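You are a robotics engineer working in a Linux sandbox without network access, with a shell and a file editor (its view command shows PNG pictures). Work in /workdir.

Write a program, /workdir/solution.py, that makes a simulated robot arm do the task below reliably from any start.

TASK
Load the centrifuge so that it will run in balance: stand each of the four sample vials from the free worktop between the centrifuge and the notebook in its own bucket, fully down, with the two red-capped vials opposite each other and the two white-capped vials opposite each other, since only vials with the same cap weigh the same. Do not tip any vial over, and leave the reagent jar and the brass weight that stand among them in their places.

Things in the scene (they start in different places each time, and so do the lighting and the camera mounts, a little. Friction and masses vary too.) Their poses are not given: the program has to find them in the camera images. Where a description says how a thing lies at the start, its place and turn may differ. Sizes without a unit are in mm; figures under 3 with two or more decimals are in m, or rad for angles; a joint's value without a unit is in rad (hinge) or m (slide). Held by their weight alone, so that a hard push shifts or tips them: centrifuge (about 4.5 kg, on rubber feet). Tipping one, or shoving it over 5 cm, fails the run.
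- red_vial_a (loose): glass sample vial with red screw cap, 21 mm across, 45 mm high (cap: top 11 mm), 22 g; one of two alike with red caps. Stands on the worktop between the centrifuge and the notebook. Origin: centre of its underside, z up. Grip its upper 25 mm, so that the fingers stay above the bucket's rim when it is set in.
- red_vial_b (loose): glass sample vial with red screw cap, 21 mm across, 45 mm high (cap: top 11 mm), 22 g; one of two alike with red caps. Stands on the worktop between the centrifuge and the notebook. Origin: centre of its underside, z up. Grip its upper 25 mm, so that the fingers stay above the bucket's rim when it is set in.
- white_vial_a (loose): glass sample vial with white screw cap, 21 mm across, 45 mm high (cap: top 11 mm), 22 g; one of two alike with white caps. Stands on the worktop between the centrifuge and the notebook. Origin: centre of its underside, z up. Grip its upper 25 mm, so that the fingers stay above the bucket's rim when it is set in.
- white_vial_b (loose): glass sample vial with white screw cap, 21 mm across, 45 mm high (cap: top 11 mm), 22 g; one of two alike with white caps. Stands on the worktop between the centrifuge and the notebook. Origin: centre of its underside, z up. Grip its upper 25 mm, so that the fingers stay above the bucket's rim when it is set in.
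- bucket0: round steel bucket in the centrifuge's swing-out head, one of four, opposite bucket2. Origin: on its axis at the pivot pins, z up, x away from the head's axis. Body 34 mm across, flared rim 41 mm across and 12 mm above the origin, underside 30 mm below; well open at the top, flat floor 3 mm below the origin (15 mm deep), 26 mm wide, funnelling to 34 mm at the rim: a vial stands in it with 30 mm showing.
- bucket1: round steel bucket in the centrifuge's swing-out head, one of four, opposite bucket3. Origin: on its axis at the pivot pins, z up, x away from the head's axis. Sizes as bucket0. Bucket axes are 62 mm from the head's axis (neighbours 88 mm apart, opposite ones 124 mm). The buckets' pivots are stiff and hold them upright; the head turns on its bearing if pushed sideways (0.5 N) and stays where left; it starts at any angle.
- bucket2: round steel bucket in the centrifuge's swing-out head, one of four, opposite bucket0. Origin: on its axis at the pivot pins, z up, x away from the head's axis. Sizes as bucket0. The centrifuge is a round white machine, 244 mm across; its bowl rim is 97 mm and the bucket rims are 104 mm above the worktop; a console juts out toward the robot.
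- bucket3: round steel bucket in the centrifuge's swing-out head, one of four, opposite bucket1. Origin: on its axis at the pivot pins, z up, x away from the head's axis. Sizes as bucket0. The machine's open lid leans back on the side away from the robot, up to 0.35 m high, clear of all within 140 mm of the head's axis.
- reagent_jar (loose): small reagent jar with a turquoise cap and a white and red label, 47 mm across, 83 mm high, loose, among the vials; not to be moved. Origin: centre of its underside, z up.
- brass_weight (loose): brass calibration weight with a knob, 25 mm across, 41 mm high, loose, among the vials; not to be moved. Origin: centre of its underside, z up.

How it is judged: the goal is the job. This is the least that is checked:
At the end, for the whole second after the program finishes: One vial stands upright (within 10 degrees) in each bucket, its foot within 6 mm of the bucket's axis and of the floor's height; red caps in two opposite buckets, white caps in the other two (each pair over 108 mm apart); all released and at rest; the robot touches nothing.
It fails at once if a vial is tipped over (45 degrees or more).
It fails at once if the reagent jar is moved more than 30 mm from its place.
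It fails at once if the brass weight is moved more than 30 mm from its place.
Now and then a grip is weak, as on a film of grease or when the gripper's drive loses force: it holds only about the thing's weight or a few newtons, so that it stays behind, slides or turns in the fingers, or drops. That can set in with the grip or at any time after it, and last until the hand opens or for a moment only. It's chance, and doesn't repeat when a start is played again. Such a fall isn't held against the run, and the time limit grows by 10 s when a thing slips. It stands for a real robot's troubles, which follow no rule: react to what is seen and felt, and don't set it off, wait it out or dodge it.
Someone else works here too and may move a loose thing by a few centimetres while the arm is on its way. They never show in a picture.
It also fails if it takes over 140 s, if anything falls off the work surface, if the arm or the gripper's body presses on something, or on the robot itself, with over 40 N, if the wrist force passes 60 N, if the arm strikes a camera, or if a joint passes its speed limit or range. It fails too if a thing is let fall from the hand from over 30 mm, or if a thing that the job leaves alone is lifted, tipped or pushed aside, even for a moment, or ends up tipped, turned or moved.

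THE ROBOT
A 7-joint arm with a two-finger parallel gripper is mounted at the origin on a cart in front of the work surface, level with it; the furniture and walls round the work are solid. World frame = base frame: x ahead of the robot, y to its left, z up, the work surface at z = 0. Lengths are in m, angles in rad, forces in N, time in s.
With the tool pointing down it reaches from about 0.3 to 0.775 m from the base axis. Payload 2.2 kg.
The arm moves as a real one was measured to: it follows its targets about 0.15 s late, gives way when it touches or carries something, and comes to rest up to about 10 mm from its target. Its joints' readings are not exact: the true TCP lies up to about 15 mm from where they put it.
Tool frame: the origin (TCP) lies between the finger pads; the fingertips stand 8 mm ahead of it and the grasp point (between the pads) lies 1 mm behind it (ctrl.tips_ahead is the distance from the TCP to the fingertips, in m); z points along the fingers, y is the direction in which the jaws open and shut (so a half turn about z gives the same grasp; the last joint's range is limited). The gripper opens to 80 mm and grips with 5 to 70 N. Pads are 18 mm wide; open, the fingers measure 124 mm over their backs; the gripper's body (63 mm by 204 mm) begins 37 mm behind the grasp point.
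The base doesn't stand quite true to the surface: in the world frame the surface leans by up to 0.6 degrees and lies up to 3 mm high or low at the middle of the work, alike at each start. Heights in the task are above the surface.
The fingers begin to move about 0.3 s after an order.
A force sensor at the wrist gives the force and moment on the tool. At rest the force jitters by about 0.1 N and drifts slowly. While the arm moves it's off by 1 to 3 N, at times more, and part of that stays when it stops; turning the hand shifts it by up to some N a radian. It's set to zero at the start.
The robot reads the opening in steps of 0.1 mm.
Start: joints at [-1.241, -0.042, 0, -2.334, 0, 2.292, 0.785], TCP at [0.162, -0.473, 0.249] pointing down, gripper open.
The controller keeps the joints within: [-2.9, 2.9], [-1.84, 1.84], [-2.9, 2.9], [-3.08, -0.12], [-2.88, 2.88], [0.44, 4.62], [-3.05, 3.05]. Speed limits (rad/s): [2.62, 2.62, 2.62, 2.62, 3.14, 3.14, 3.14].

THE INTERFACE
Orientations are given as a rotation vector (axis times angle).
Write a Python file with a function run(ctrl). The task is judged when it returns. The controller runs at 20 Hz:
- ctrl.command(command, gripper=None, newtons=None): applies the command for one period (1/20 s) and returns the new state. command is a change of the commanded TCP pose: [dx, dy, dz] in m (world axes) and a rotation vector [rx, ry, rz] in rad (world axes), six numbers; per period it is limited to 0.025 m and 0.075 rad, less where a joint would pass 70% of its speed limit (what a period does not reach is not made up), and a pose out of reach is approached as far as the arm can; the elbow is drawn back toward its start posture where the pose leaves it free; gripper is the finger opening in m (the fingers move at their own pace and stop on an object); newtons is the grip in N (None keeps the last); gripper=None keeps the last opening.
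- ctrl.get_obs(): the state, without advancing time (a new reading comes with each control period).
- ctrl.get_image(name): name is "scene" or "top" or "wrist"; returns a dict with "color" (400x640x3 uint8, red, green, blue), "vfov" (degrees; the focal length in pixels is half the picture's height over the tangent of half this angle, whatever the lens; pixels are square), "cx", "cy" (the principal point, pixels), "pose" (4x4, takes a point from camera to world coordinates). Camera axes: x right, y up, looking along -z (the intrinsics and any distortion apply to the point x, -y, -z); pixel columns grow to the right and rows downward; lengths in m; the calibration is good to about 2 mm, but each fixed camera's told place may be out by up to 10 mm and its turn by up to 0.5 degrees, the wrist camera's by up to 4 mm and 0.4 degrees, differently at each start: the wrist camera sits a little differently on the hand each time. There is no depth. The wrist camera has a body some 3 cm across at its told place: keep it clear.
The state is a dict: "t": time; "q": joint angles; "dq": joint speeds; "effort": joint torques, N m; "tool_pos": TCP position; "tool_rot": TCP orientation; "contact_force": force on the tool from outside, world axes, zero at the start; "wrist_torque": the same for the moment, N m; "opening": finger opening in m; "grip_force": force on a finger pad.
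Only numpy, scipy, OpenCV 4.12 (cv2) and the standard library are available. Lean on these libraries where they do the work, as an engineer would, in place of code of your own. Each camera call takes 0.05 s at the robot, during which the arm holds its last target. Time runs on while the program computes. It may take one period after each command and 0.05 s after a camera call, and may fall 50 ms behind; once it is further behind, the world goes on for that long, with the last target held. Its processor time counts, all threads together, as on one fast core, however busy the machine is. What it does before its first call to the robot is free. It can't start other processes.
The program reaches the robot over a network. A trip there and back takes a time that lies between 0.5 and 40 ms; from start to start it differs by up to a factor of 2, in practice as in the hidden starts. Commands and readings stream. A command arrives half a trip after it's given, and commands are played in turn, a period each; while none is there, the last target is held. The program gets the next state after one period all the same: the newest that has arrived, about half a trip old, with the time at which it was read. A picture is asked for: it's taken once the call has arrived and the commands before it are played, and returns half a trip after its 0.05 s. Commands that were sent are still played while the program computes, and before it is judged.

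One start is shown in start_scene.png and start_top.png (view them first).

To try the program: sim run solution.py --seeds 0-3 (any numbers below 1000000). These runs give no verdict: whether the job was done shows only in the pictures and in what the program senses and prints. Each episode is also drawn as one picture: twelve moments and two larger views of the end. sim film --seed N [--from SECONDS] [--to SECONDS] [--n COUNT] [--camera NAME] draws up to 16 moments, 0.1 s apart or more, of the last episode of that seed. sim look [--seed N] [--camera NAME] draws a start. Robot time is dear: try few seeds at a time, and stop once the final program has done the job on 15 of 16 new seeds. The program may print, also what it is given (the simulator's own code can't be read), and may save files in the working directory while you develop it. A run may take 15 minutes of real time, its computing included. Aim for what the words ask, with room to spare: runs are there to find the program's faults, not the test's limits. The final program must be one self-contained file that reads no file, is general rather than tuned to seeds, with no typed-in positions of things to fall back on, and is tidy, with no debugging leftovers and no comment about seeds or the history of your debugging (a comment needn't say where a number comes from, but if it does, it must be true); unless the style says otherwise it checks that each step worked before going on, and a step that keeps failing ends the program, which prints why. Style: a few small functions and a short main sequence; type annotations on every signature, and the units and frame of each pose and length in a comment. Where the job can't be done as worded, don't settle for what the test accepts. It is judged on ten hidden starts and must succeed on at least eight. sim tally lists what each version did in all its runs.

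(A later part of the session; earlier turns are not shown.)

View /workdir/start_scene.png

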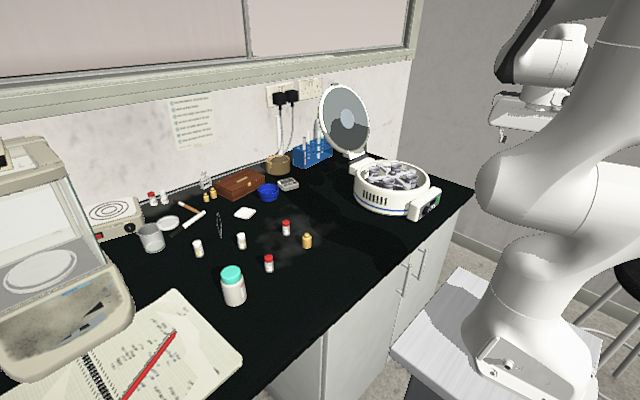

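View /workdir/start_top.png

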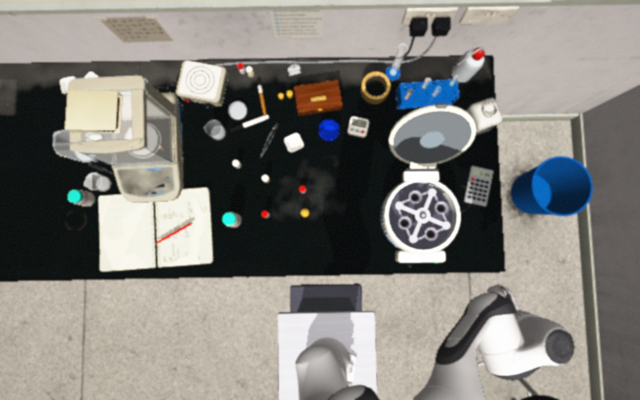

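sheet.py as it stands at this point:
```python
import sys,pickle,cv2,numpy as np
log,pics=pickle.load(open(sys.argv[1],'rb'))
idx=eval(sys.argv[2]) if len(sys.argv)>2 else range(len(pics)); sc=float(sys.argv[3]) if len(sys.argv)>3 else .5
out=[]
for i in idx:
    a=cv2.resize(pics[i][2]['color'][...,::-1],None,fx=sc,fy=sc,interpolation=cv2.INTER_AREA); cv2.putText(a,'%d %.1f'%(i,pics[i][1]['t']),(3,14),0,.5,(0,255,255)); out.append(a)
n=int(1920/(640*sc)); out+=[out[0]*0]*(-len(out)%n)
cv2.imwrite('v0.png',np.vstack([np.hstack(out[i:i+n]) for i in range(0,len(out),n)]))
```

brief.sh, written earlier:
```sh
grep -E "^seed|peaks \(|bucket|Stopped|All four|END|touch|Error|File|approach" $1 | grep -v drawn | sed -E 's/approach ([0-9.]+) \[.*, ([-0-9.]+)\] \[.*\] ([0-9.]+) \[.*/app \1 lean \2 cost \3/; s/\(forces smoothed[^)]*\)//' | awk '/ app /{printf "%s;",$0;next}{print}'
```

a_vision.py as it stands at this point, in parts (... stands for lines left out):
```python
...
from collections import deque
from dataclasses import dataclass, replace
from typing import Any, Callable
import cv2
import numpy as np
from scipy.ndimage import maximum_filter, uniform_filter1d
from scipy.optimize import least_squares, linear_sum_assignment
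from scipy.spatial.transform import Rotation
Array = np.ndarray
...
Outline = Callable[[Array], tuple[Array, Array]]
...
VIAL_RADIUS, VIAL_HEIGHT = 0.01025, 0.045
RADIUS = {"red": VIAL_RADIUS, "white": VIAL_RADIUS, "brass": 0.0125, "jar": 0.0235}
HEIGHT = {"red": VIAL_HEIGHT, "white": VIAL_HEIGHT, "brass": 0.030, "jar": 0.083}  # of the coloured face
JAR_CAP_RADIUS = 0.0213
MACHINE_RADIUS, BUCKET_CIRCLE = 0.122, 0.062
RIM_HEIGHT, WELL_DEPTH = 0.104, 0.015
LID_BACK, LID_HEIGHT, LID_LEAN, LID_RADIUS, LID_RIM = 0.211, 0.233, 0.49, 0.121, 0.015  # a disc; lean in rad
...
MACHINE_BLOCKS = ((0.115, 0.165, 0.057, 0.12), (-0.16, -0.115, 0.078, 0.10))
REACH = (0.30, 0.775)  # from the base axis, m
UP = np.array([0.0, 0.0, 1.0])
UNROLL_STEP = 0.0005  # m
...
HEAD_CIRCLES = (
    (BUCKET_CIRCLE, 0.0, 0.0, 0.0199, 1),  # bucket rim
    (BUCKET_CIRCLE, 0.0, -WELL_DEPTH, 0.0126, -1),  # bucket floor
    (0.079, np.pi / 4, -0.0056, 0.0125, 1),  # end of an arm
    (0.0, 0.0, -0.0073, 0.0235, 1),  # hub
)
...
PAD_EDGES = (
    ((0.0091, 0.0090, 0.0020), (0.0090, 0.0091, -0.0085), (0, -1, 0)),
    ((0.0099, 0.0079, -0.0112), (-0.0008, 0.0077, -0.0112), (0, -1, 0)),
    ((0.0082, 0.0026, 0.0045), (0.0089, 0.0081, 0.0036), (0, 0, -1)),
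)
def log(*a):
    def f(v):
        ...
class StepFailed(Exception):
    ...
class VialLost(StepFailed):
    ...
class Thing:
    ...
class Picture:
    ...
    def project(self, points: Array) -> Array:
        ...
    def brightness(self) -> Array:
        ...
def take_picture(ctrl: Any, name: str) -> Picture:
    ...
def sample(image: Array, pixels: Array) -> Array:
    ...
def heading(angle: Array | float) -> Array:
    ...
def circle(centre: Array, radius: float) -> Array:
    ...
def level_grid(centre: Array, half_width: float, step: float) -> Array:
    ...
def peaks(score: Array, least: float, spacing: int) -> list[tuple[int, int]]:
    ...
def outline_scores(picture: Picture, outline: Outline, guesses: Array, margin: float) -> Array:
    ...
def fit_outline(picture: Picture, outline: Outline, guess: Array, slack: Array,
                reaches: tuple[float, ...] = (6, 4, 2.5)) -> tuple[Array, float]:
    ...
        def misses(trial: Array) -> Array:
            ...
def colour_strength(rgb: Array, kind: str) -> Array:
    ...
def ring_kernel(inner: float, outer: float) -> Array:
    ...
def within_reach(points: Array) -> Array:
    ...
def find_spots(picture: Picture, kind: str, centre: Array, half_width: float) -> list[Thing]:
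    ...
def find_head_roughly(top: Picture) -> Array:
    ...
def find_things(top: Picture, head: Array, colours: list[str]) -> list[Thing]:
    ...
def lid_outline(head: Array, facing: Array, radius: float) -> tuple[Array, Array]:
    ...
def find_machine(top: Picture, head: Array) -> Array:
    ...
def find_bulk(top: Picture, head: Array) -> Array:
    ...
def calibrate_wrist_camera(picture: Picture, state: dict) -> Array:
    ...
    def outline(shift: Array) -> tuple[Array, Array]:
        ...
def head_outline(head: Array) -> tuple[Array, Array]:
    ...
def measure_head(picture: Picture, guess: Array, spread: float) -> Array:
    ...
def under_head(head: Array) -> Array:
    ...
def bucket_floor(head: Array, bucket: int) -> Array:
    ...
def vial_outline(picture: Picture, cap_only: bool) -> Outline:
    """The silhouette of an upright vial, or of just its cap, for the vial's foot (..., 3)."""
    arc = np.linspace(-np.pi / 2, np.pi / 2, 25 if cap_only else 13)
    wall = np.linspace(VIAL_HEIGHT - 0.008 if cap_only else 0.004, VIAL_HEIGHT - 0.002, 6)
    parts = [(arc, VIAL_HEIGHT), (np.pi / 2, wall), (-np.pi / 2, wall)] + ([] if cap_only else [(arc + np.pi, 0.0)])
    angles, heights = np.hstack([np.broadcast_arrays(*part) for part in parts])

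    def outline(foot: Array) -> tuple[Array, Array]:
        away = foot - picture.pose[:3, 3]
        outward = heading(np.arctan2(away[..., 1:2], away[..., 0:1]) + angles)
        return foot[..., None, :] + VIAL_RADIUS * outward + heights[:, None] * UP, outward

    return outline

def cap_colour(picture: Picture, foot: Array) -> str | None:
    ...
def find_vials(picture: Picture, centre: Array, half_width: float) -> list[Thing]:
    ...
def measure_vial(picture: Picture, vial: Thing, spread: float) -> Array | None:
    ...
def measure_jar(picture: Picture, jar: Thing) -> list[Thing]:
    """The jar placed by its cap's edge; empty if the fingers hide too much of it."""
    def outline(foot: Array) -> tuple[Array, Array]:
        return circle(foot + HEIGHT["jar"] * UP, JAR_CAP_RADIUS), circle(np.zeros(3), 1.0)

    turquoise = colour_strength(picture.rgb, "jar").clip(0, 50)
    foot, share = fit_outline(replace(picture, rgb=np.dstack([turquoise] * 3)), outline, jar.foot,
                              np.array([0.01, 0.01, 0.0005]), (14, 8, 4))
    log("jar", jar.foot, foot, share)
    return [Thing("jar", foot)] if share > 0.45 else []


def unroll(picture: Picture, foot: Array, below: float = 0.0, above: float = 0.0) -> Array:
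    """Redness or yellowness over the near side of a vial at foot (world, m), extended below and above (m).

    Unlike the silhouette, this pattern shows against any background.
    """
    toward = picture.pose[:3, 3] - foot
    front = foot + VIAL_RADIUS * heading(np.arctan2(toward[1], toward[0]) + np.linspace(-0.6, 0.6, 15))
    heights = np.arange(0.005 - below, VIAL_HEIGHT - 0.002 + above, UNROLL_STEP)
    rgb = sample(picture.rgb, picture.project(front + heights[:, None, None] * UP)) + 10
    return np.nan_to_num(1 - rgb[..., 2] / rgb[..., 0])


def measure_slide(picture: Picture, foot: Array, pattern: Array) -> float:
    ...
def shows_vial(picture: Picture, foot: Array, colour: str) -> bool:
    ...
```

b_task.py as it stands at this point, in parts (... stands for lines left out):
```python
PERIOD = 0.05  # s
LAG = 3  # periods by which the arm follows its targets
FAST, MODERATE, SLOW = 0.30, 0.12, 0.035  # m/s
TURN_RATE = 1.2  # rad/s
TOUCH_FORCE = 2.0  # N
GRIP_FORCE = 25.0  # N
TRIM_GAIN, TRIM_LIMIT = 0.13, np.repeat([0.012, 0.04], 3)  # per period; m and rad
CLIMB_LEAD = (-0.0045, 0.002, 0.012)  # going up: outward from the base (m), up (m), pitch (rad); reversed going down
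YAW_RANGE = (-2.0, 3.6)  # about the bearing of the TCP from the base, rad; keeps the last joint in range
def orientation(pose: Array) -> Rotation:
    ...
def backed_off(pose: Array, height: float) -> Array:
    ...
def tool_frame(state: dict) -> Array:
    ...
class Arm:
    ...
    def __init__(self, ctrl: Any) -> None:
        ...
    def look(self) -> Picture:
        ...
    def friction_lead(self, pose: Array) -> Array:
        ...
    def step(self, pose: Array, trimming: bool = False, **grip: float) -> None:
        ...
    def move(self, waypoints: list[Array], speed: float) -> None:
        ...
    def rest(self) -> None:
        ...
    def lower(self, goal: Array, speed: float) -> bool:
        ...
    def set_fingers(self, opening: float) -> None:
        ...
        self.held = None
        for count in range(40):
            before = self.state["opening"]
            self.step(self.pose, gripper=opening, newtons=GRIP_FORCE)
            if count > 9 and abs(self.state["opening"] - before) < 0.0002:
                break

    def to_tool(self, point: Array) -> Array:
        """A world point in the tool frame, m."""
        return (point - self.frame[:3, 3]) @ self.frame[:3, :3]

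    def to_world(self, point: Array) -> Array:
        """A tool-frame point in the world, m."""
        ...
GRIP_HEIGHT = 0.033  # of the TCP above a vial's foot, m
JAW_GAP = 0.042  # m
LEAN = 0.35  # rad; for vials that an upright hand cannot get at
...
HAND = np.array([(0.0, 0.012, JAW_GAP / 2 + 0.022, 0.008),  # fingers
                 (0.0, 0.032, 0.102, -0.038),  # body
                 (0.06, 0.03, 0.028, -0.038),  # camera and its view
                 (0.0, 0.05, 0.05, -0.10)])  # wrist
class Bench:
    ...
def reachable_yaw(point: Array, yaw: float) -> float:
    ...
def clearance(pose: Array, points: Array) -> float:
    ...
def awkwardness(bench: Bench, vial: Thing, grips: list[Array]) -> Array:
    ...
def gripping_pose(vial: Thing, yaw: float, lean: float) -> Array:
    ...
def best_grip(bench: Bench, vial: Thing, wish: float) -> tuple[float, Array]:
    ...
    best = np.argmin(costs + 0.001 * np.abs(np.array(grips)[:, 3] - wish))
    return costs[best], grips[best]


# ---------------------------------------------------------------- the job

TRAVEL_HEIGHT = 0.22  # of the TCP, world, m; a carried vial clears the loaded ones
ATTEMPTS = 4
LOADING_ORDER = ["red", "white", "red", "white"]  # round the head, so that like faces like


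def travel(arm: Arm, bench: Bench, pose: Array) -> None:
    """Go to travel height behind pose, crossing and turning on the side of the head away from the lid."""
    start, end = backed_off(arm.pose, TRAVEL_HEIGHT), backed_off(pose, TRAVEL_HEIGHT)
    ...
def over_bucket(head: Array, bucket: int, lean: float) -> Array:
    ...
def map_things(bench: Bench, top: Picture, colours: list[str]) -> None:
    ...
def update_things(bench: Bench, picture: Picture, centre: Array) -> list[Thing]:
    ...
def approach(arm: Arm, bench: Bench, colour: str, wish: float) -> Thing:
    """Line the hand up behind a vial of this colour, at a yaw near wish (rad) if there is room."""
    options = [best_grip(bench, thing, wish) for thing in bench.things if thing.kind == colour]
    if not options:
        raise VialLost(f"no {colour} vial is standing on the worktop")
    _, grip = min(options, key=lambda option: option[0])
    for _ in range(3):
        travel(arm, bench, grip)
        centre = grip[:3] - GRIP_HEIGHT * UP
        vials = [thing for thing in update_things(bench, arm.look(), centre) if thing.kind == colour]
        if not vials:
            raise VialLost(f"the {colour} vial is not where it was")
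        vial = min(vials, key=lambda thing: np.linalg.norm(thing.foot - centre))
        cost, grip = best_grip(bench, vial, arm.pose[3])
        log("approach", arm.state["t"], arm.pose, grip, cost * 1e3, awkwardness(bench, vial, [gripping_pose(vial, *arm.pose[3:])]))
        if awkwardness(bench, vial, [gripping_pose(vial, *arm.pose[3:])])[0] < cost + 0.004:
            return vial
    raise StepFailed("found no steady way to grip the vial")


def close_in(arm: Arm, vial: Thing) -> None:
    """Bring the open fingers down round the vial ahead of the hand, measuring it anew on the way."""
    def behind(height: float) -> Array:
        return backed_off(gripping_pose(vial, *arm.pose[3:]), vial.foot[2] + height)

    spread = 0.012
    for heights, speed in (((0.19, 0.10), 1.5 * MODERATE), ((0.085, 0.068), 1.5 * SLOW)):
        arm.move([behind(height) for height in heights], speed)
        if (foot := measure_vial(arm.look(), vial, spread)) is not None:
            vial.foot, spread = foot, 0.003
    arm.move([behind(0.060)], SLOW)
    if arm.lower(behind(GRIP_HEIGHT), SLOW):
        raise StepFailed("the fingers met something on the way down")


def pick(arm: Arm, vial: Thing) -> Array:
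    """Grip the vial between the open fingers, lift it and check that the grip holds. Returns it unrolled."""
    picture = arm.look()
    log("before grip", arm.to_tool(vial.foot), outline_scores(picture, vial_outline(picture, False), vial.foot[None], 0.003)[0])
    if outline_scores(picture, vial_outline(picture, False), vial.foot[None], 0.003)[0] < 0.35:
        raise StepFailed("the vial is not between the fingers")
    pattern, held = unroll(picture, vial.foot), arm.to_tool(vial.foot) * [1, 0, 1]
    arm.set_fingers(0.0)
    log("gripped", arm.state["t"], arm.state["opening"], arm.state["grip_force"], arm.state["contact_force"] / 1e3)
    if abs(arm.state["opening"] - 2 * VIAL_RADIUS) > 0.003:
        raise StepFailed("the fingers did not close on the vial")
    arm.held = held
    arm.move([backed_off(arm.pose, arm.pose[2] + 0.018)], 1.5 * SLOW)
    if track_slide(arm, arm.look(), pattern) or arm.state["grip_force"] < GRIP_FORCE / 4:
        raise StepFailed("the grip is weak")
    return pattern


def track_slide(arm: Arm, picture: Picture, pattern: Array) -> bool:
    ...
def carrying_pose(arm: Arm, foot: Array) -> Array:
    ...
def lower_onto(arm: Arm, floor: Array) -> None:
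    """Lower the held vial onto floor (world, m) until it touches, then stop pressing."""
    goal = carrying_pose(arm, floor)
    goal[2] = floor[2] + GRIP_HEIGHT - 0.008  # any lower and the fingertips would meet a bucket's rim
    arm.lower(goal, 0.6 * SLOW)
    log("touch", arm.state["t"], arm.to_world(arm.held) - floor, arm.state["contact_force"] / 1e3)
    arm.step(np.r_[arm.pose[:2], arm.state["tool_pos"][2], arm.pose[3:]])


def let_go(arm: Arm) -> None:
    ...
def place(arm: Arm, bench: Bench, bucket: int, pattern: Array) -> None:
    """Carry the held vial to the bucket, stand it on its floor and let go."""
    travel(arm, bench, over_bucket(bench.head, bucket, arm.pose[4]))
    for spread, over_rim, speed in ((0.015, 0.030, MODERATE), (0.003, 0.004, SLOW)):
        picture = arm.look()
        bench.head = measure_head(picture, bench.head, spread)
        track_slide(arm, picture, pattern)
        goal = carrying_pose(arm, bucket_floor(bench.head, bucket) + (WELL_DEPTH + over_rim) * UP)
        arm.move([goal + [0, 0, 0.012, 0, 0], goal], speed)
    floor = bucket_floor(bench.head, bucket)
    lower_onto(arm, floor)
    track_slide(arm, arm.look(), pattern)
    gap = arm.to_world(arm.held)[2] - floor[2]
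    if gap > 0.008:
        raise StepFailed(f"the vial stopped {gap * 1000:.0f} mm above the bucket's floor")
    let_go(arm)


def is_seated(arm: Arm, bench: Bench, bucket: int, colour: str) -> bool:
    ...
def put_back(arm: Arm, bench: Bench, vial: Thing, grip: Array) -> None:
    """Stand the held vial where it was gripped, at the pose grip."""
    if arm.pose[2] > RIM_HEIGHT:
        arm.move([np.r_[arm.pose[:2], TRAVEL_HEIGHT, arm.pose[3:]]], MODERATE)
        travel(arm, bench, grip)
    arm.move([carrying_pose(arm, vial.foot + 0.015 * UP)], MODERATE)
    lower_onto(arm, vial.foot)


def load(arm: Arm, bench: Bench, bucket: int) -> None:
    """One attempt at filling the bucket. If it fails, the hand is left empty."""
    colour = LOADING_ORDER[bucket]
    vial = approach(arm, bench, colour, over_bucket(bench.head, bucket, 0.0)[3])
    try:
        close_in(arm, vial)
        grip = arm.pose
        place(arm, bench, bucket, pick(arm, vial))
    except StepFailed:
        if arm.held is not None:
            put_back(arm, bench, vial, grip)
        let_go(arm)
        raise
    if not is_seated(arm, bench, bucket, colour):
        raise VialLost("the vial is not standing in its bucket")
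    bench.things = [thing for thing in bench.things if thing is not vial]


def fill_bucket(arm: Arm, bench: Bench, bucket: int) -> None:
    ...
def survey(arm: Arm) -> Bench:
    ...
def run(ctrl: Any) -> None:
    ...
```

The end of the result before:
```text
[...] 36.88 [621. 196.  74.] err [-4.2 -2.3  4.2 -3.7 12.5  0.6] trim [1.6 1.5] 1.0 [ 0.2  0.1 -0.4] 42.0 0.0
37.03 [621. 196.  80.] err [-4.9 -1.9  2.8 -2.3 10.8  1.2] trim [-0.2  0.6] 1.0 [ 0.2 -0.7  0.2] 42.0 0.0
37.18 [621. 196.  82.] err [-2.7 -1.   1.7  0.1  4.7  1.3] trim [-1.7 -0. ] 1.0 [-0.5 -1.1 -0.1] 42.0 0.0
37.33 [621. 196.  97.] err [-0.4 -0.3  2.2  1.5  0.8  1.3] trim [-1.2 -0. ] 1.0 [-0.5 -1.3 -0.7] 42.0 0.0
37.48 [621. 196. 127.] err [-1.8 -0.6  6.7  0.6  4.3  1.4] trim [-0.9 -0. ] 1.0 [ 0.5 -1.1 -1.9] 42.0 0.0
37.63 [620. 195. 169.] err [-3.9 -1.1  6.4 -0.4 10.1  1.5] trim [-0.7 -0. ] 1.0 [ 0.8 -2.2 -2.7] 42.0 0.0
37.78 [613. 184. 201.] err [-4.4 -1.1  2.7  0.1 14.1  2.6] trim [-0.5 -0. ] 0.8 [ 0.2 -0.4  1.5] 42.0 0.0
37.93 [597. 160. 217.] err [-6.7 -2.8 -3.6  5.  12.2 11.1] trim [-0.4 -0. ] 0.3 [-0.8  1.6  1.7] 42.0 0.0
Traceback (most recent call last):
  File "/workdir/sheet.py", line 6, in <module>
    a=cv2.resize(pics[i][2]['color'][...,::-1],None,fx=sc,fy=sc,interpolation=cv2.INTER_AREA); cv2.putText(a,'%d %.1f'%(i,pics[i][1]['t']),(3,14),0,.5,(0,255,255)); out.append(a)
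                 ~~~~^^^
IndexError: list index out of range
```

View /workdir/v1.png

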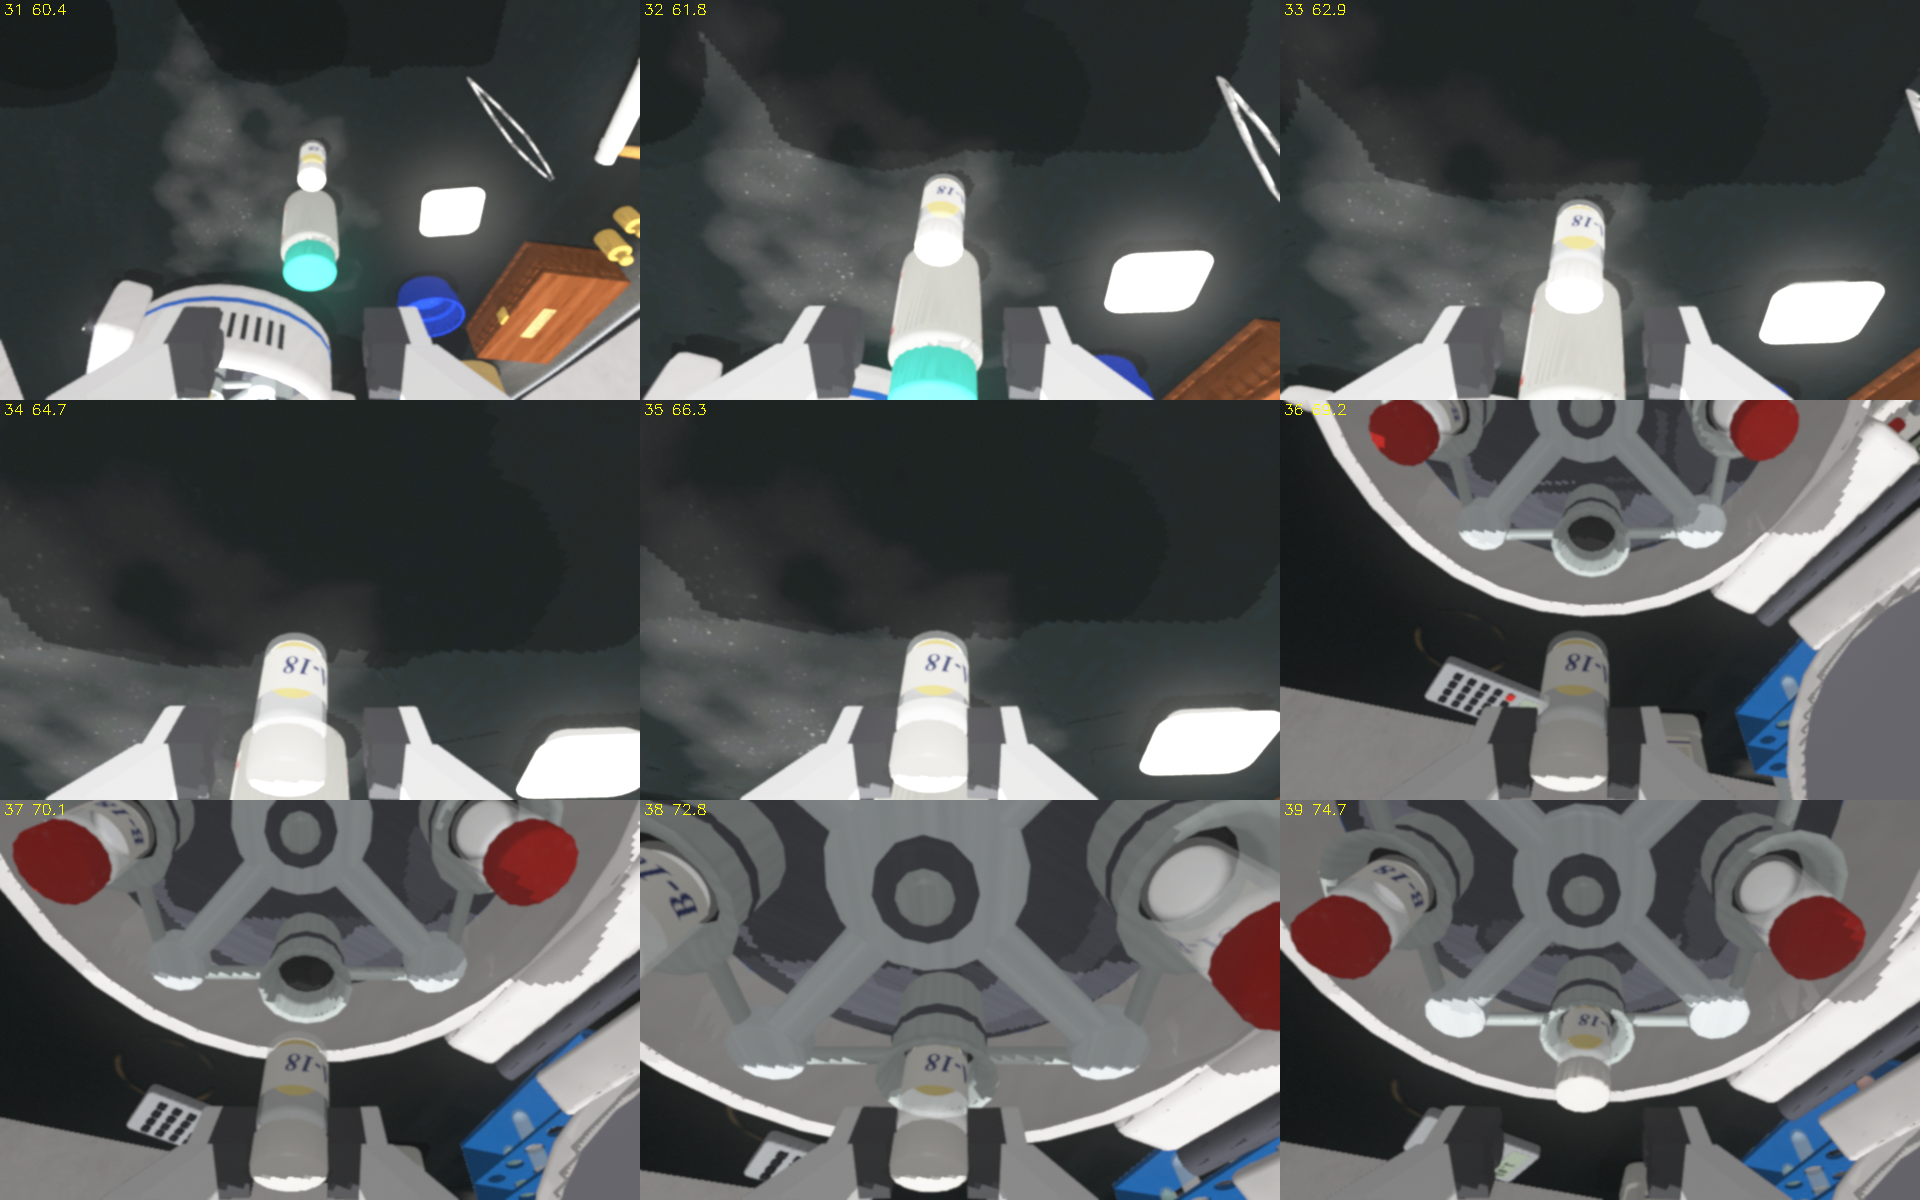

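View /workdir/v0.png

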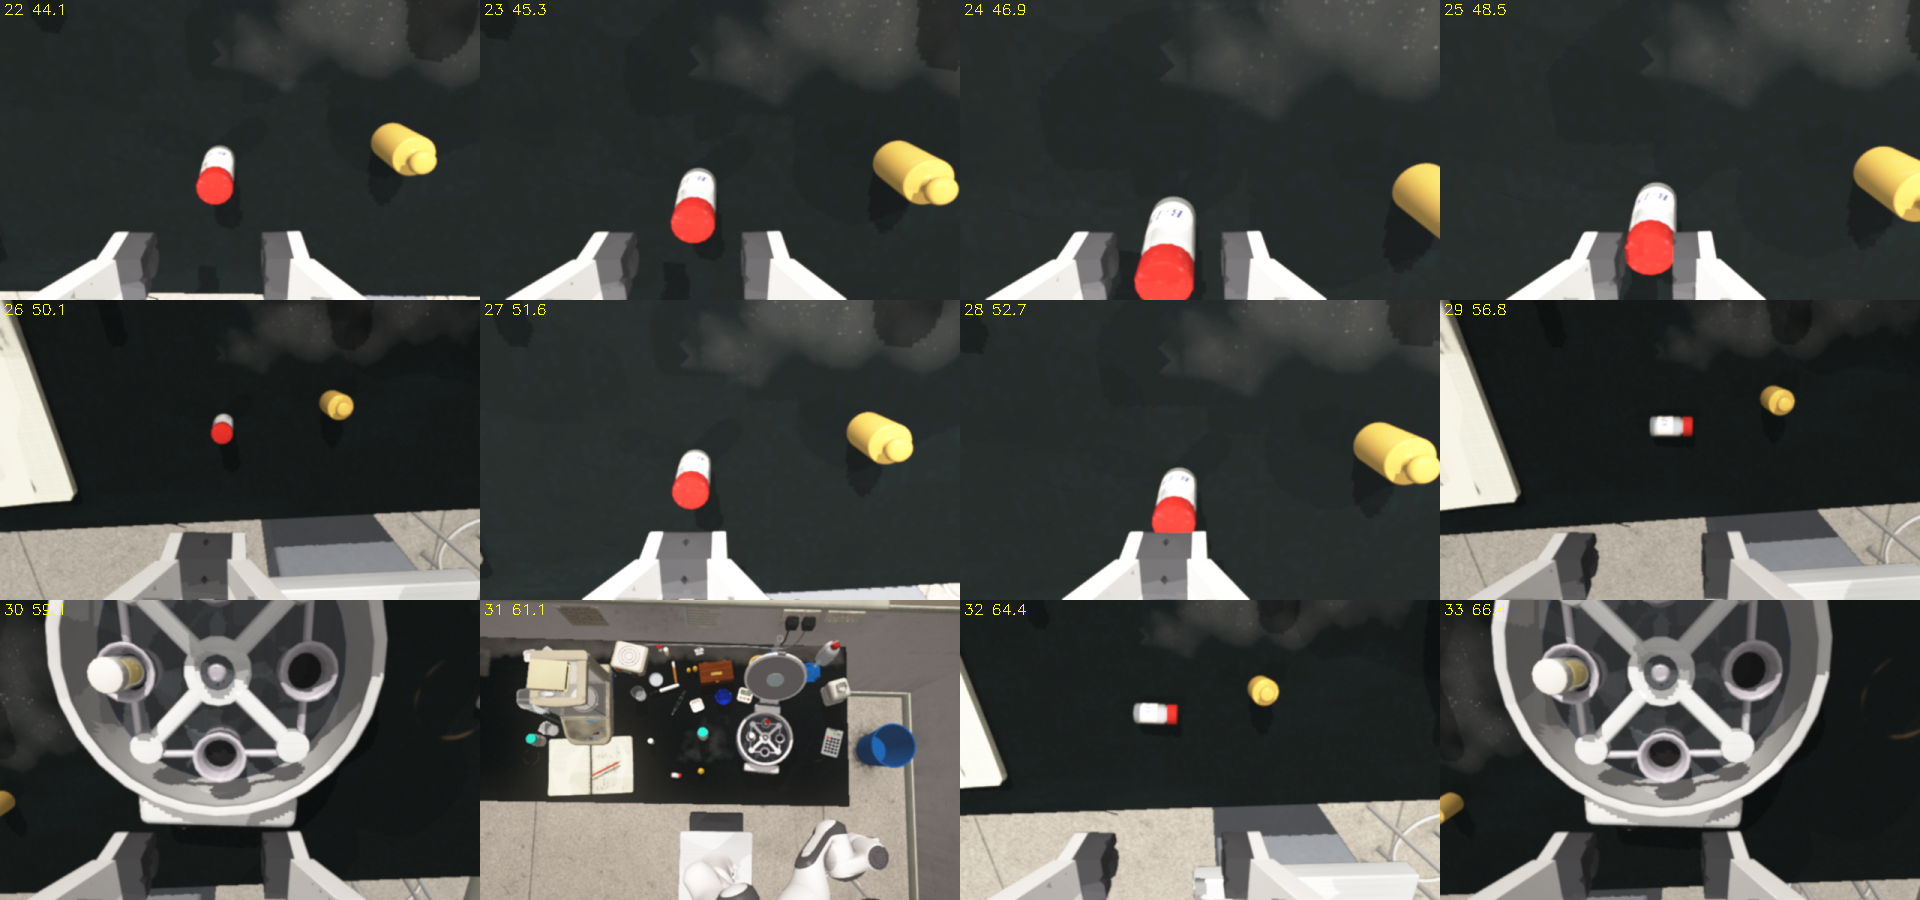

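```bash
cd /workdir; cat > weak.py <<'E'
import sys,re,pickle,numpy as np
txt=open(sys.argv[1]).read()
for seed,f in re.findall(r'seed (\d+): ran.*?END \S+ (\S+)',txt,re.S):
    log,_=pickle.load(open(f,'rb')); t0=None; ev=[]; low=False
    for a,o in zip(log,log[1:]):
        inh=.017<o['opening']<.0215 and abs(o['opening']-a['opening'])<.001
        if o['opening']>.03: t0=None; low=False
        if inh and t0 is None: t0=o['t']
        if inh and (o['grip_force']<20)!=low:
            low=not low; ev.append('t=%.1f +%.2fs z=%.0f F=%.1f'%(o['t'],o['t']-t0,o['tool_pos'][2]*1e3,o['grip_force']))
    if ev: print(seed,ev)
E
python3 weak.py o1.txt; grep -A90 "^seed 21: ran" o1.txt | grep -E "vial|grip|slide|head|forces|touch"; grep -A90 "^seed 26: ran" o1.txt | grep -E "jar|approach"; python3 sheet.py d/r14235096.pkl "[6,9,10,11,33,36,37,38]" .75
```

View /workdir/v0.png

```text
20 ['t=28.2 +0.15s z=41 F=7.9']
21 ['t=10.5 +0.15s z=37 F=12.8', 't=71.2 +4.22s z=219 F=18.7', 't=71.5 +4.52s z=219 F=25.0']
23 ['t=44.0 +0.65s z=54 F=10.3']
25 ['t=47.7 +0.10s z=39 F=10.5']
26 ['t=63.8 +0.85s z=55 F=17.7', 't=69.7 +6.82s z=127 F=25.0']
27 ['t=62.2 +0.10s z=41 F=14.0']
  peaks (forces smoothed over 0.04 s; joint_speed as a share of its limit): {'wrist_N': 6.49, 'joint_speed': 0.54}
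    head [498.6, -210.6, 110.8, 566.9] 0.67
    vial [407.6, 173.4, 6.8] [406.0, 176.8, 5.8] 0.945 1.0
    vial [406.0, 176.8, 5.8] [405.0, 178.6, 4.2] 0.97 1.0
    before grip [-0.1, 0.9, 32.9] 0.834
    gripped 10.342 0.02 24.995 [-0.1, 0.0, 0.4]
    slide 0.0 0.995
    head [498.5, -210.2, 111.2, 573.0] 0.821
    slide 0.0 0.98
    head [498.7, -209.4, 111.4, 574.3] 0.687
    slide -1.0 0.997
    touch 17.433 [0.7, 0.7, -3.5] [-0.3, -0.3, 1.0]
    slide -5.0 0.998
    head [498.9, -209.2, 111.2, 574.9] 0.593
    vial [471.6, 171.4, 6.8] [468.2, 172.9, 8.4] 0.939 1.0
    vial [468.2, 172.9, 8.4] [468.1, 173.8, 7.1] 0.948 1.0
    before grip [1.0, 0.2, 33.0] 0.888
    gripped 30.333 0.02 24.999 [-0.0, -0.3, -0.0]
    slide 1.5 0.994
    head [499.2, -209.3, 110.7, 570.6] 0.762
    slide 0.5 0.923
    head [499.5, -207.9, 111.2, 572.5] 0.606
    slide 0.5 0.923
    forces [-0.7, -0.7, -0.7, -0.7, -0.3, -0.0, -0.1, 0.1, -0.3, -0.4, -0.2, -0.3, -0.1, -0.1, -0.4, -0.2, 0.0, 0.1, -0.3, -0.3, -0.2, -0.0, 3.3, 2.8, 3.9]
    touch 39.242 [0.9, -0.2, 1.3] [-0.1, 0.1, 3.9]
    slide 0.5 0.928
    head [499.5, -207.8, 111.5, 572.1] 0.581
    vial [503.6, 241.4, 6.8] [501.8, 246.5, 10.6] 0.895 1.0
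    vial [501.8, 246.5, 10.6] [501.2, 246.2, 7.9] 0.918 1.0
    before grip [-0.0, -1.0, 33.1] 0.836
    gripped 49.808 0.02 24.99 [-0.1, -0.4, 0.3]
    slide 0.0 0.994
    head [498.2, -209.0, 110.9, 567.7] 0.694
    slide 0.5 0.993
    head [498.2, -207.9, 110.8, 569.4] 0.619
    slide 1.0 0.992
    forces [0.4, 0.4, 0.4, 0.1, -0.2, -0.3, -0.2, -0.2, -0.1, -0.4, -0.3, 0.1, -0.6, -0.4, -0.0, 0.1, -0.1, -0.4, -0.3, -0.3, -0.2, 4.2, 1.6, 3.4, 4.7, 5.4]
    touch 56.942 [1.3, -0.3, 2.5] [-1.0, 0.0, 5.4]
    slide -0.5 0.993
    head [498.1, -208.0, 110.9, 583.1] 0.544
    vial [629.6, 193.4, 6.8] [627.8, 196.5, 7.7] 0.974 1.0
    vial [627.8, 196.5, 7.7] [627.2, 197.2, 7.2] 0.971 1.0
    before grip [-0.8, -0.1, 32.8] 0.815
    gripped 67.0 0.02 24.981 [-0.4, -0.1, 0.2]
    slide -0.5 0.928
    head [497.2, -209.7, 111.1, 581.0] 0.669
    slide 1.0 0.92
    head [497.2, -209.0, 110.9, 582.9] 0.569
    slide 2.0 0.919
    forces [-0.6, -0.6, -0.6, -0.4, 0.4, -0.1, -0.0, 0.1, -0.3, 0.4, 0.3, 0.2, 0.0, -0.4, -0.3, -0.3, 0.4, 0.0, 0.2, 6.0, 2.1, 3.4]
    touch 74.225 [1.0, 0.3, 4.8] [-0.9, -0.3, 3.4]
    slide 1.5 0.916
    head [497.2, -209.1, 110.8, 587.0] 0.569
    All four vials are seated.
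  peaks (forces smoothed over 0.04 s; joint_speed as a share of its limit): {'wrist_N': 5.07, 'joint_speed': 0.56}
    head [582.0, -230.2, 111.5, 1416.3] 0.741
    vial [498.0, 333.8, 7.5] [496.1, 335.0, 6.7] 0.96 1.0
    vial [496.1, 335.0, 6.7] [495.4, 335.7, 6.5] 0.954 1.0
    before grip [0.5, 0.8, 32.8] 0.716
    gripped 11.15 0.02 24.983 [-0.1, -0.0, 0.1]
    slide 1.0 0.997
    jar [572.8, 90.9, 6.7] [573.6, 90.6, 5.2] 0.708
    seen [['red', [638.8, 182.9, 6.7]], ['jar', [573.6, 90.6, 5.2]]] [[634.8, 178.9, 6.7], [570.8, 84.9, 6.7]]
    approach 5.858 [634.8, 178.9, 220.0, -1425.4, 0.0] [638.8, 182.9, 39.7, -1421.2, 0.0] 0.0 [0.0]
    approach 23.733 [404.8, 164.9, 220.0, 286.7, 0.0] [404.8, 172.9, 39.7, 303.6, 0.0] 0.0 [0.0]
    jar [576.8, 110.9, 6.7] [576.8, 102.0, 6.3] 0.378
    approach 40.117 [588.8, 280.9, 220.0, -154.9, 0.0] [592.8, 286.9, 39.7, -149.3, 0.0] 0.0 [0.0]
    jar [568.8, 90.9, 6.7] [569.4, 90.7, 6.5] 0.646
    seen [['white', [510.8, 82.9, 6.7]], ['brass', [444.8, 188.9, 6.7]], ['jar', [569.4, 90.7, 6.5]]] [[448.8, 204.9, 6.7], [573.6, 90.6, 5.2], [508.8, 78.9, 6.7]]
    approach 58.075 [508.8, 78.9, 220.0, 3353.8, 0.0] [510.8, 82.9, 39.7, 3260.8, 0.0] 21.461 [21.6]
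    approach 5.792 [370.9, 268.6, 220.0, -1373.3, 0.0] [352.9, 294.6, 39.8, -1304.5, 0.0] 5.455 [4.4]
```

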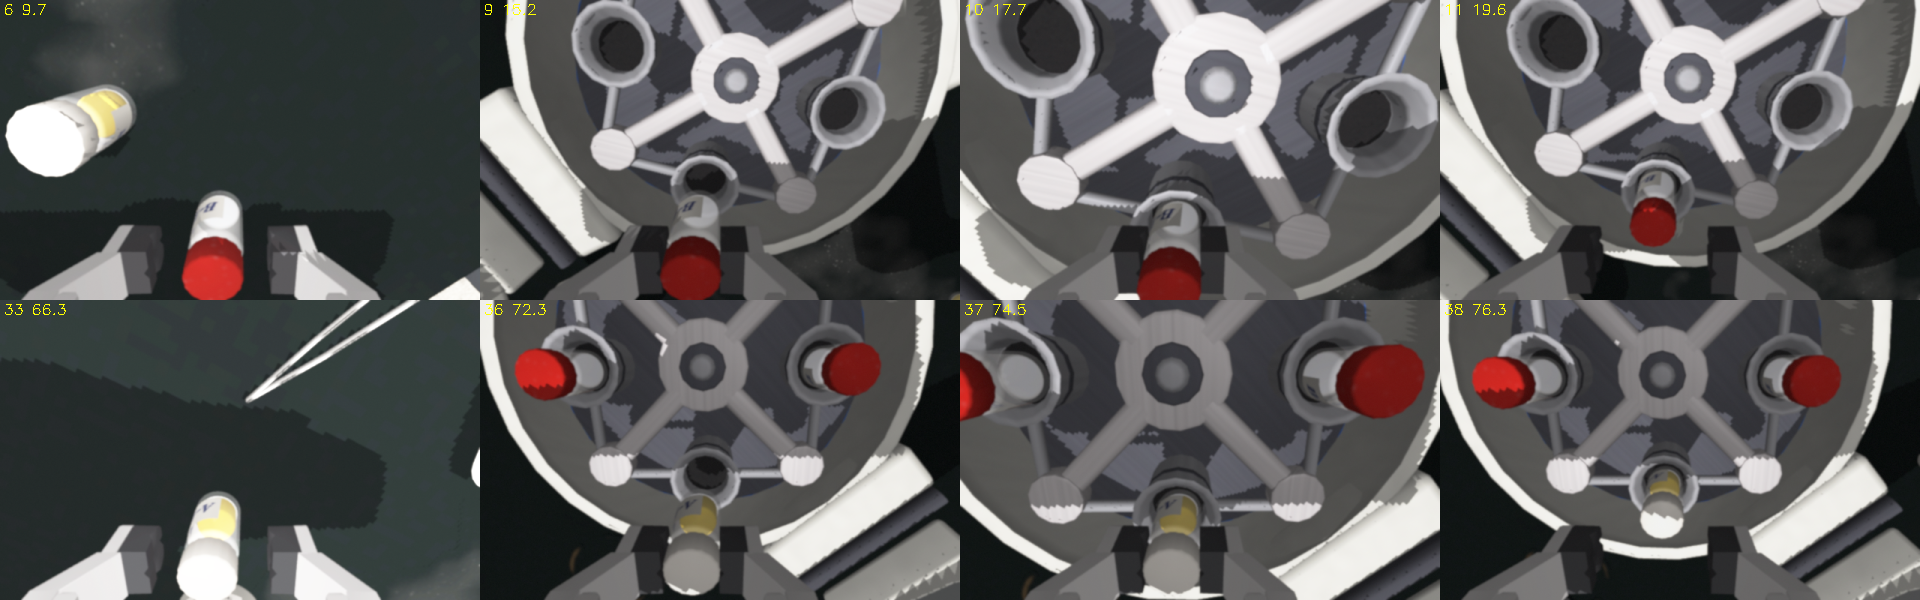

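```bash
cd /workdir; python3 - <<'E'
s=open('a_vision.py').read()
a=s.index("    def outline(foot: Array) -> tuple[Array, Array]:\n        return circle(foot + HEIGHT"); b=s.index("def unroll")
s=s[:a]+'''    def outline(place: Array) -> tuple[Array, Array]:
        return circle(np.r_[place, jar.foot[2] + HEIGHT["jar"]], JAR_CAP_RADIUS), circle(np.zeros(3), 1.0)

    turquoise = colour_strength(picture.rgb, "jar").clip(0, 50)
    place, share = fit_outline(replace(picture, rgb=np.dstack([turquoise] * 3)), outline, jar.foot[:2],
                               np.full(2, 0.01), (14, 8, 4))
    log("jar", jar.foot, place, share)
    return [Thing("jar", np.r_[place, jar.foot[2]])] if share > 0.45 else []


'''+s[b:]
open('a_vision.py','w').write(s)
s=open('b_task.py').read()
s=s.replace('''    arm.move([backed_off(arm.pose, arm.pose[2] + 0.018)], 1.5 * SLOW)
    if track_slide(arm, arm.look(), pattern) or arm.state["grip_force"] < GRIP_FORCE / 4:
        raise StepFailed("the grip is weak")
''','''    for pose in np.linspace(arm.pose, backed_off(arm.pose, arm.pose[2] + 0.025), 12)[1:]:
        if arm.grip_is_firm():
            arm.step(pose, trimming=True)
    if track_slide(arm, arm.look(), pattern) or not arm.grip_is_firm():
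        raise StepFailed("the grip is weak")
''')
s=s.replace('''    def to_tool(''','''    def grip_is_firm(self) -> bool:
        return self.state["grip_force"] > 0.8 * GRIP_FORCE

    def to_tool(''')
s=s.replace('''    arm.lower(goal, 0.6 * SLOW)
''','''    if arm.lower(goal, 0.6 * SLOW):
        arm.step(np.r_[arm.pose[:2], arm.state["tool_pos"][2], arm.pose[3:]])
''').replace('''["contact_force"] / 1e3)
    arm.step(np.r_[arm.pose[:2], arm.state["tool_pos"][2], arm.pose[3:]])
''','''["contact_force"] / 1e3)
''')
s=s.replace('''        travel(arm, bench, grip)
    arm.move([carrying_pose(arm, vial.foot + 0.015 * UP)], MODERATE)
''','''        travel(arm, bench, grip)
        arm.move([carrying_pose(arm, vial.foot + 0.015 * UP)], MODERATE)
''')
s=s.replace('''        raise StepFailed(f"the vial stopped {gap * 1000:.0f} mm above the bucket's floor")
    let_go(arm)
''','''        raise StepFailed(f"the vial stopped {gap * 1000:.0f} mm above the bucket's floor")
''').replace("Carry the held vial to the bucket, stand it on its floor and let go.","Carry the held vial to the bucket and stand it on its floor.")
s=s.replace('''        let_go(arm)
        raise
''','''        raise
    finally:
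        let_go(arm)
''')
s=s.replace('''    spread = 0.012
''','''    if arm.state["opening"] < JAW_GAP - 0.003:
        raise StepFailed("the fingers are not open")
    spread = 0.012
''').replace("ATTEMPTS = 4","ATTEMPTS = 6")
open('b_task.py','w').write(s)
s=open('weak.py').read()
s=s.replace("F=%.1f'%(o['t'],o['t']-t0,o['tool_pos'][2]*1e3,o['grip_force'])","F=%.1f'%(o['t'],o['t']-t0,o['tool_pos'][2]*1e3,[q for q in log if q['t']>o['t']+.12][0]['grip_force'])")
open('weak.py','w').write(s)
E
python3 weak.py o1.txt
cat a_vision.py b_task.py c_rec.py > dev.py; sim run dev.py --seeds 28-35 > o2.txt; sh brief.sh o2.txt; python3 weak.py o2.txt
```

```text
20 ['t=28.2 +0.15s z=41 F=0.6']
21 ['t=10.5 +0.15s z=37 F=10.4', 't=71.2 +4.22s z=219 F=25.0', 't=71.5 +4.52s z=219 F=25.0']
23 ['t=44.0 +0.65s z=54 F=8.5']
25 ['t=47.7 +0.10s z=39 F=1.1']
26 ['t=63.8 +0.85s z=55 F=12.7', 't=69.7 +6.82s z=127 F=25.0']
27 ['t=62.2 +0.10s z=41 F=0.6']
seed 28: ran (87.18 s, 2.96 s of it while the program computed)
  peaks : {'wrist_N': 5.13, 'joint_speed': 0.54}
    app 6.375 lean 0.0 cost 0.0;    touch 18.758 [0.7, -0.1, 0.6] [-0.5, 0.1, 4.3]
    app 26.342 lean 0.0 cost 0.0;    touch 38.5 [0.8, 0.1, -0.2] [-0.4, 0.1, 4.8]
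    app 43.267 lean 0.0 cost 0.0;    touch 50.742 [0.1, 0.1, -3.1] [-0.2, -0.5, 1.2]
    bucket 2, at 52 s: the grip is weak
    app 54.542 lean 0.0 cost 0.0;    touch 66.817 [1.3, 0.2, 1.0] [-0.6, 0.3, 4.6]
    app 71.283 lean 0.0 cost 0.0;    touch 83.633 [0.6, -0.2, 2.2] [-0.8, 0.1, 3.9]
    All four vials are seated.
    END 85.6 d/r13882941.pkl
seed 29: ran (95.72 s, 2.97 s of it while the program computed)
  peaks : {'wrist_N': 7.71, 'joint_speed': 0.61}
    app 6.225 lean 0.0 cost 0.0;    touch 18.675 [1.0, 0.1, 1.6] [-0.5, -0.6, 4.2]
    app 23.992 lean 0.0 cost 1.013;    touch 31.283 [0.1, 0.2, -3.0] [-0.9, -0.4, 0.8]
    bucket 1, at 33 s: the grip is weak
    app 35.133 lean 0.0 cost 0.947;    touch 47.467 [0.9, -0.5, 0.8] [-0.9, 0.2, 5.3]
    app 54.867 lean 0.0 cost 0.0;    app 61.042 lean 0.0 cost 2.028;    touch 73.675 [1.6, -0.2, 2.5] [-1.5, 0.1, 5.0]
    app 79.108 lean 0.0 cost 23.841;    touch 92.183 [0.0, -0.0, 2.5] [-2.3, 0.2, 7.3]
    All four vials are seated.
    END 94.2 d/r13970681.pkl
seed 30: ran (101.23 s, 2.93 s of it while the program computed)
  peaks : {'wrist_N': 5.94, 'joint_speed': 0.63}
    app 6.417 lean 0.0 cost 0.0;    touch 12.65 [-1.1, -0.5, -4.6] [-0.3, -0.2, 0.3]
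    bucket 0, at 14 s: the grip is weak
    app 17.05 lean 0.0 cost 0.0;    touch 31.108 [0.8, 0.0, 0.7] [-0.2, 0.5, 4.4]
    app 38.542 lean 0.0 cost 0.0;    touch 50.467 [1.0, 0.0, -0.9] [-0.3, 0.3, 4.9]
    app 55.308 lean 0.0 cost 6.676;    touch 67.95 [1.6, 0.2, 0.6] [-0.2, 0.6, 4.5]
    app 72.983 lean 0.0 cost 21.27;    touch 80.292 [0.9, 0.5, -0.3] [-0.6, 0.7, 5.6]
    bucket 3, at 82 s: the grip is weak
    app 83.892 lean 0.0 cost 20.481;    touch 97.508 [0.8, 0.2, 2.3] [-0.2, 0.9, 4.6]
    All four vials are seated.
    END 99.5 d/r14039463.pkl
seed 31: ran (70.03 s, 2.47 s of it while the program computed)
  peaks : {'wrist_N': 6.53, 'joint_speed': 0.57}; upsets: ['red_vial_a was moved 18 mm at 5.8 s']
    app 6.5 lean 0.0 cost 0.0;    touch 18.842 [1.0, 0.1, 0.3] [-0.9, -0.4, 4.4]
    app 23.425 lean 0.0 cost 0.0;    touch 35.025 [1.3, -0.3, 0.6] [-0.9, 0.1, 4.7]
    app 39.092 lean 0.0 cost 0.0;    touch 50.883 [1.5, -0.3, 1.6] [-1.2, -0.1, 6.5]
    app 55.142 lean 0.0 cost 0.0;    touch 66.6 [1.2, 0.2, 3.3] [-0.8, -0.5, 3.9]
    All four vials are seated.
    END 68.6 d/r14112625.pkl
seed 32: ran (81.41 s, 2.83 s of it while the program computed)
  peaks : {'wrist_N': 6.05, 'joint_speed': 0.52}
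    app 5.808 lean 0.0 cost 0.0;    touch 12.158 [-0.7, -0.6, -4.2] [0.3, -0.2, 0.4]
    bucket 0, at 14 s: the grip is weak
    app 15.458 lean 0.0 cost 0.0;    touch 27.275 [1.2, 0.2, 1.4] [-0.7, 0.3, 4.5]
    app 31.717 lean 0.0 cost 0.0;    touch 43.775 [1.0, -0.4, 0.7] [-0.4, 0.3, 4.9]
    app 48.175 lean 0.0 cost 2.542;    touch 60.517 [1.4, -0.1, 1.5] [0.2, 0.6, 4.0]
    app 65.408 lean 0.0 cost 8.56;    touch 77.817 [1.2, 0.5, 2.2] [-0.6, 0.7, 4.0]
    All four vials are seated.
    END 79.8 d/r14091140.pkl
seed 33: ran (73.68 s, 2.1 s of it while the program computed)
  peaks : {'wrist_N': 5.48, 'joint_speed': 0.43}; upsets: ['red_vial_a was moved 18 mm at 5.7 s']
    app 6.817 lean 0.0 cost 0.0;    touch 18.875 [0.9, 0.4, 0.2] [-0.4, 0.2, 3.6]
    app 25.75 lean 0.0 cost 0.0;    touch 37.025 [1.0, 0.3, 1.0] [-0.5, 0.2, 4.7]
    app 42.017 lean 0.0 cost 0.0;    touch 53.333 [1.1, -0.1, 2.2] [-0.7, -0.4, 4.6]
    app 58.083 lean 0.0 cost 32.449;    touch 70.258 [0.6, -0.4, 3.5] [-0.1, -0.4, 3.8]
    All four vials are seated.
    END 72.2 d/r14103768.pkl
seed 34: ran (75.56 s, 2.07 s of it while the program computed)
  peaks : {'wrist_N': 5.65, 'joint_speed': 0.56}
    app 6.008 lean 0.0 cost 0.0;    touch 18.1 [0.7, -0.3, 1.2] [-0.6, 0.7, 4.0]
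    app 25.658 lean 0.0 cost 0.0;    touch 37.733 [1.1, 0.3, 1.9] [-0.5, -0.0, 4.8]
    app 42.317 lean 0.0 cost 4.412;    touch 54.592 [1.1, -0.2, 0.9] [-0.7, 0.2, 4.8]
    app 59.375 lean 0.0 cost 0.0;    touch 72.033 [1.3, 0.7, 2.6] [-0.7, 0.7, 4.1]
    All four vials are seated.
    END 74.0 d/r13969662.pkl
seed 35: ran (82.68 s, 2.2 s of it while the program computed)
  peaks : {'wrist_N': 6.46, 'joint_speed': 0.59}; upsets: ['red_vial_a was moved 22 mm at 4.2 s']
    app 5.292 lean 0.0 cost 0.0;    touch 17.208 [1.0, 0.3, 0.4] [-1.0, 0.3, 4.4]
    app 21.85 lean 0.0 cost 0.862;    touch 28.067 [-2.3, -0.5, -3.9] [-0.2, 0.1, -0.3]
    bucket 1, at 30 s: the grip is weak
    app 30.767 lean 0.0 cost 0.866;    touch 41.817 [1.1, -0.3, 2.1] [-0.9, 0.4, 5.4]
    app 46.367 lean 0.0 cost 4.43;    app 49.258 lean 0.0 cost 6.059;    touch 61.65 [1.1, -0.5, 1.2] [-0.6, 0.4, 5.2]
    app 66.625 lean 0.0 cost 0.0;    touch 79.225 [1.0, 0.4, 2.5] [-0.8, 0.6, 4.0]
    All four vials are seated.
    END 81.2 d/r14041771.pkl
28 ['t=48.8 +0.45s z=49 F=5.9']
29 ['t=29.5 +0.40s z=44 F=5.4']
30 ['t=11.5 +0.15s z=42 F=0.7', 't=78.5 +0.70s z=62 F=25.0', 't=78.6 +0.85s z=63 F=25.0']
32 ['t=11.0 +0.15s z=38 F=1.0']
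35 ['t=26.9 +0.15s z=41 F=1.5']
```

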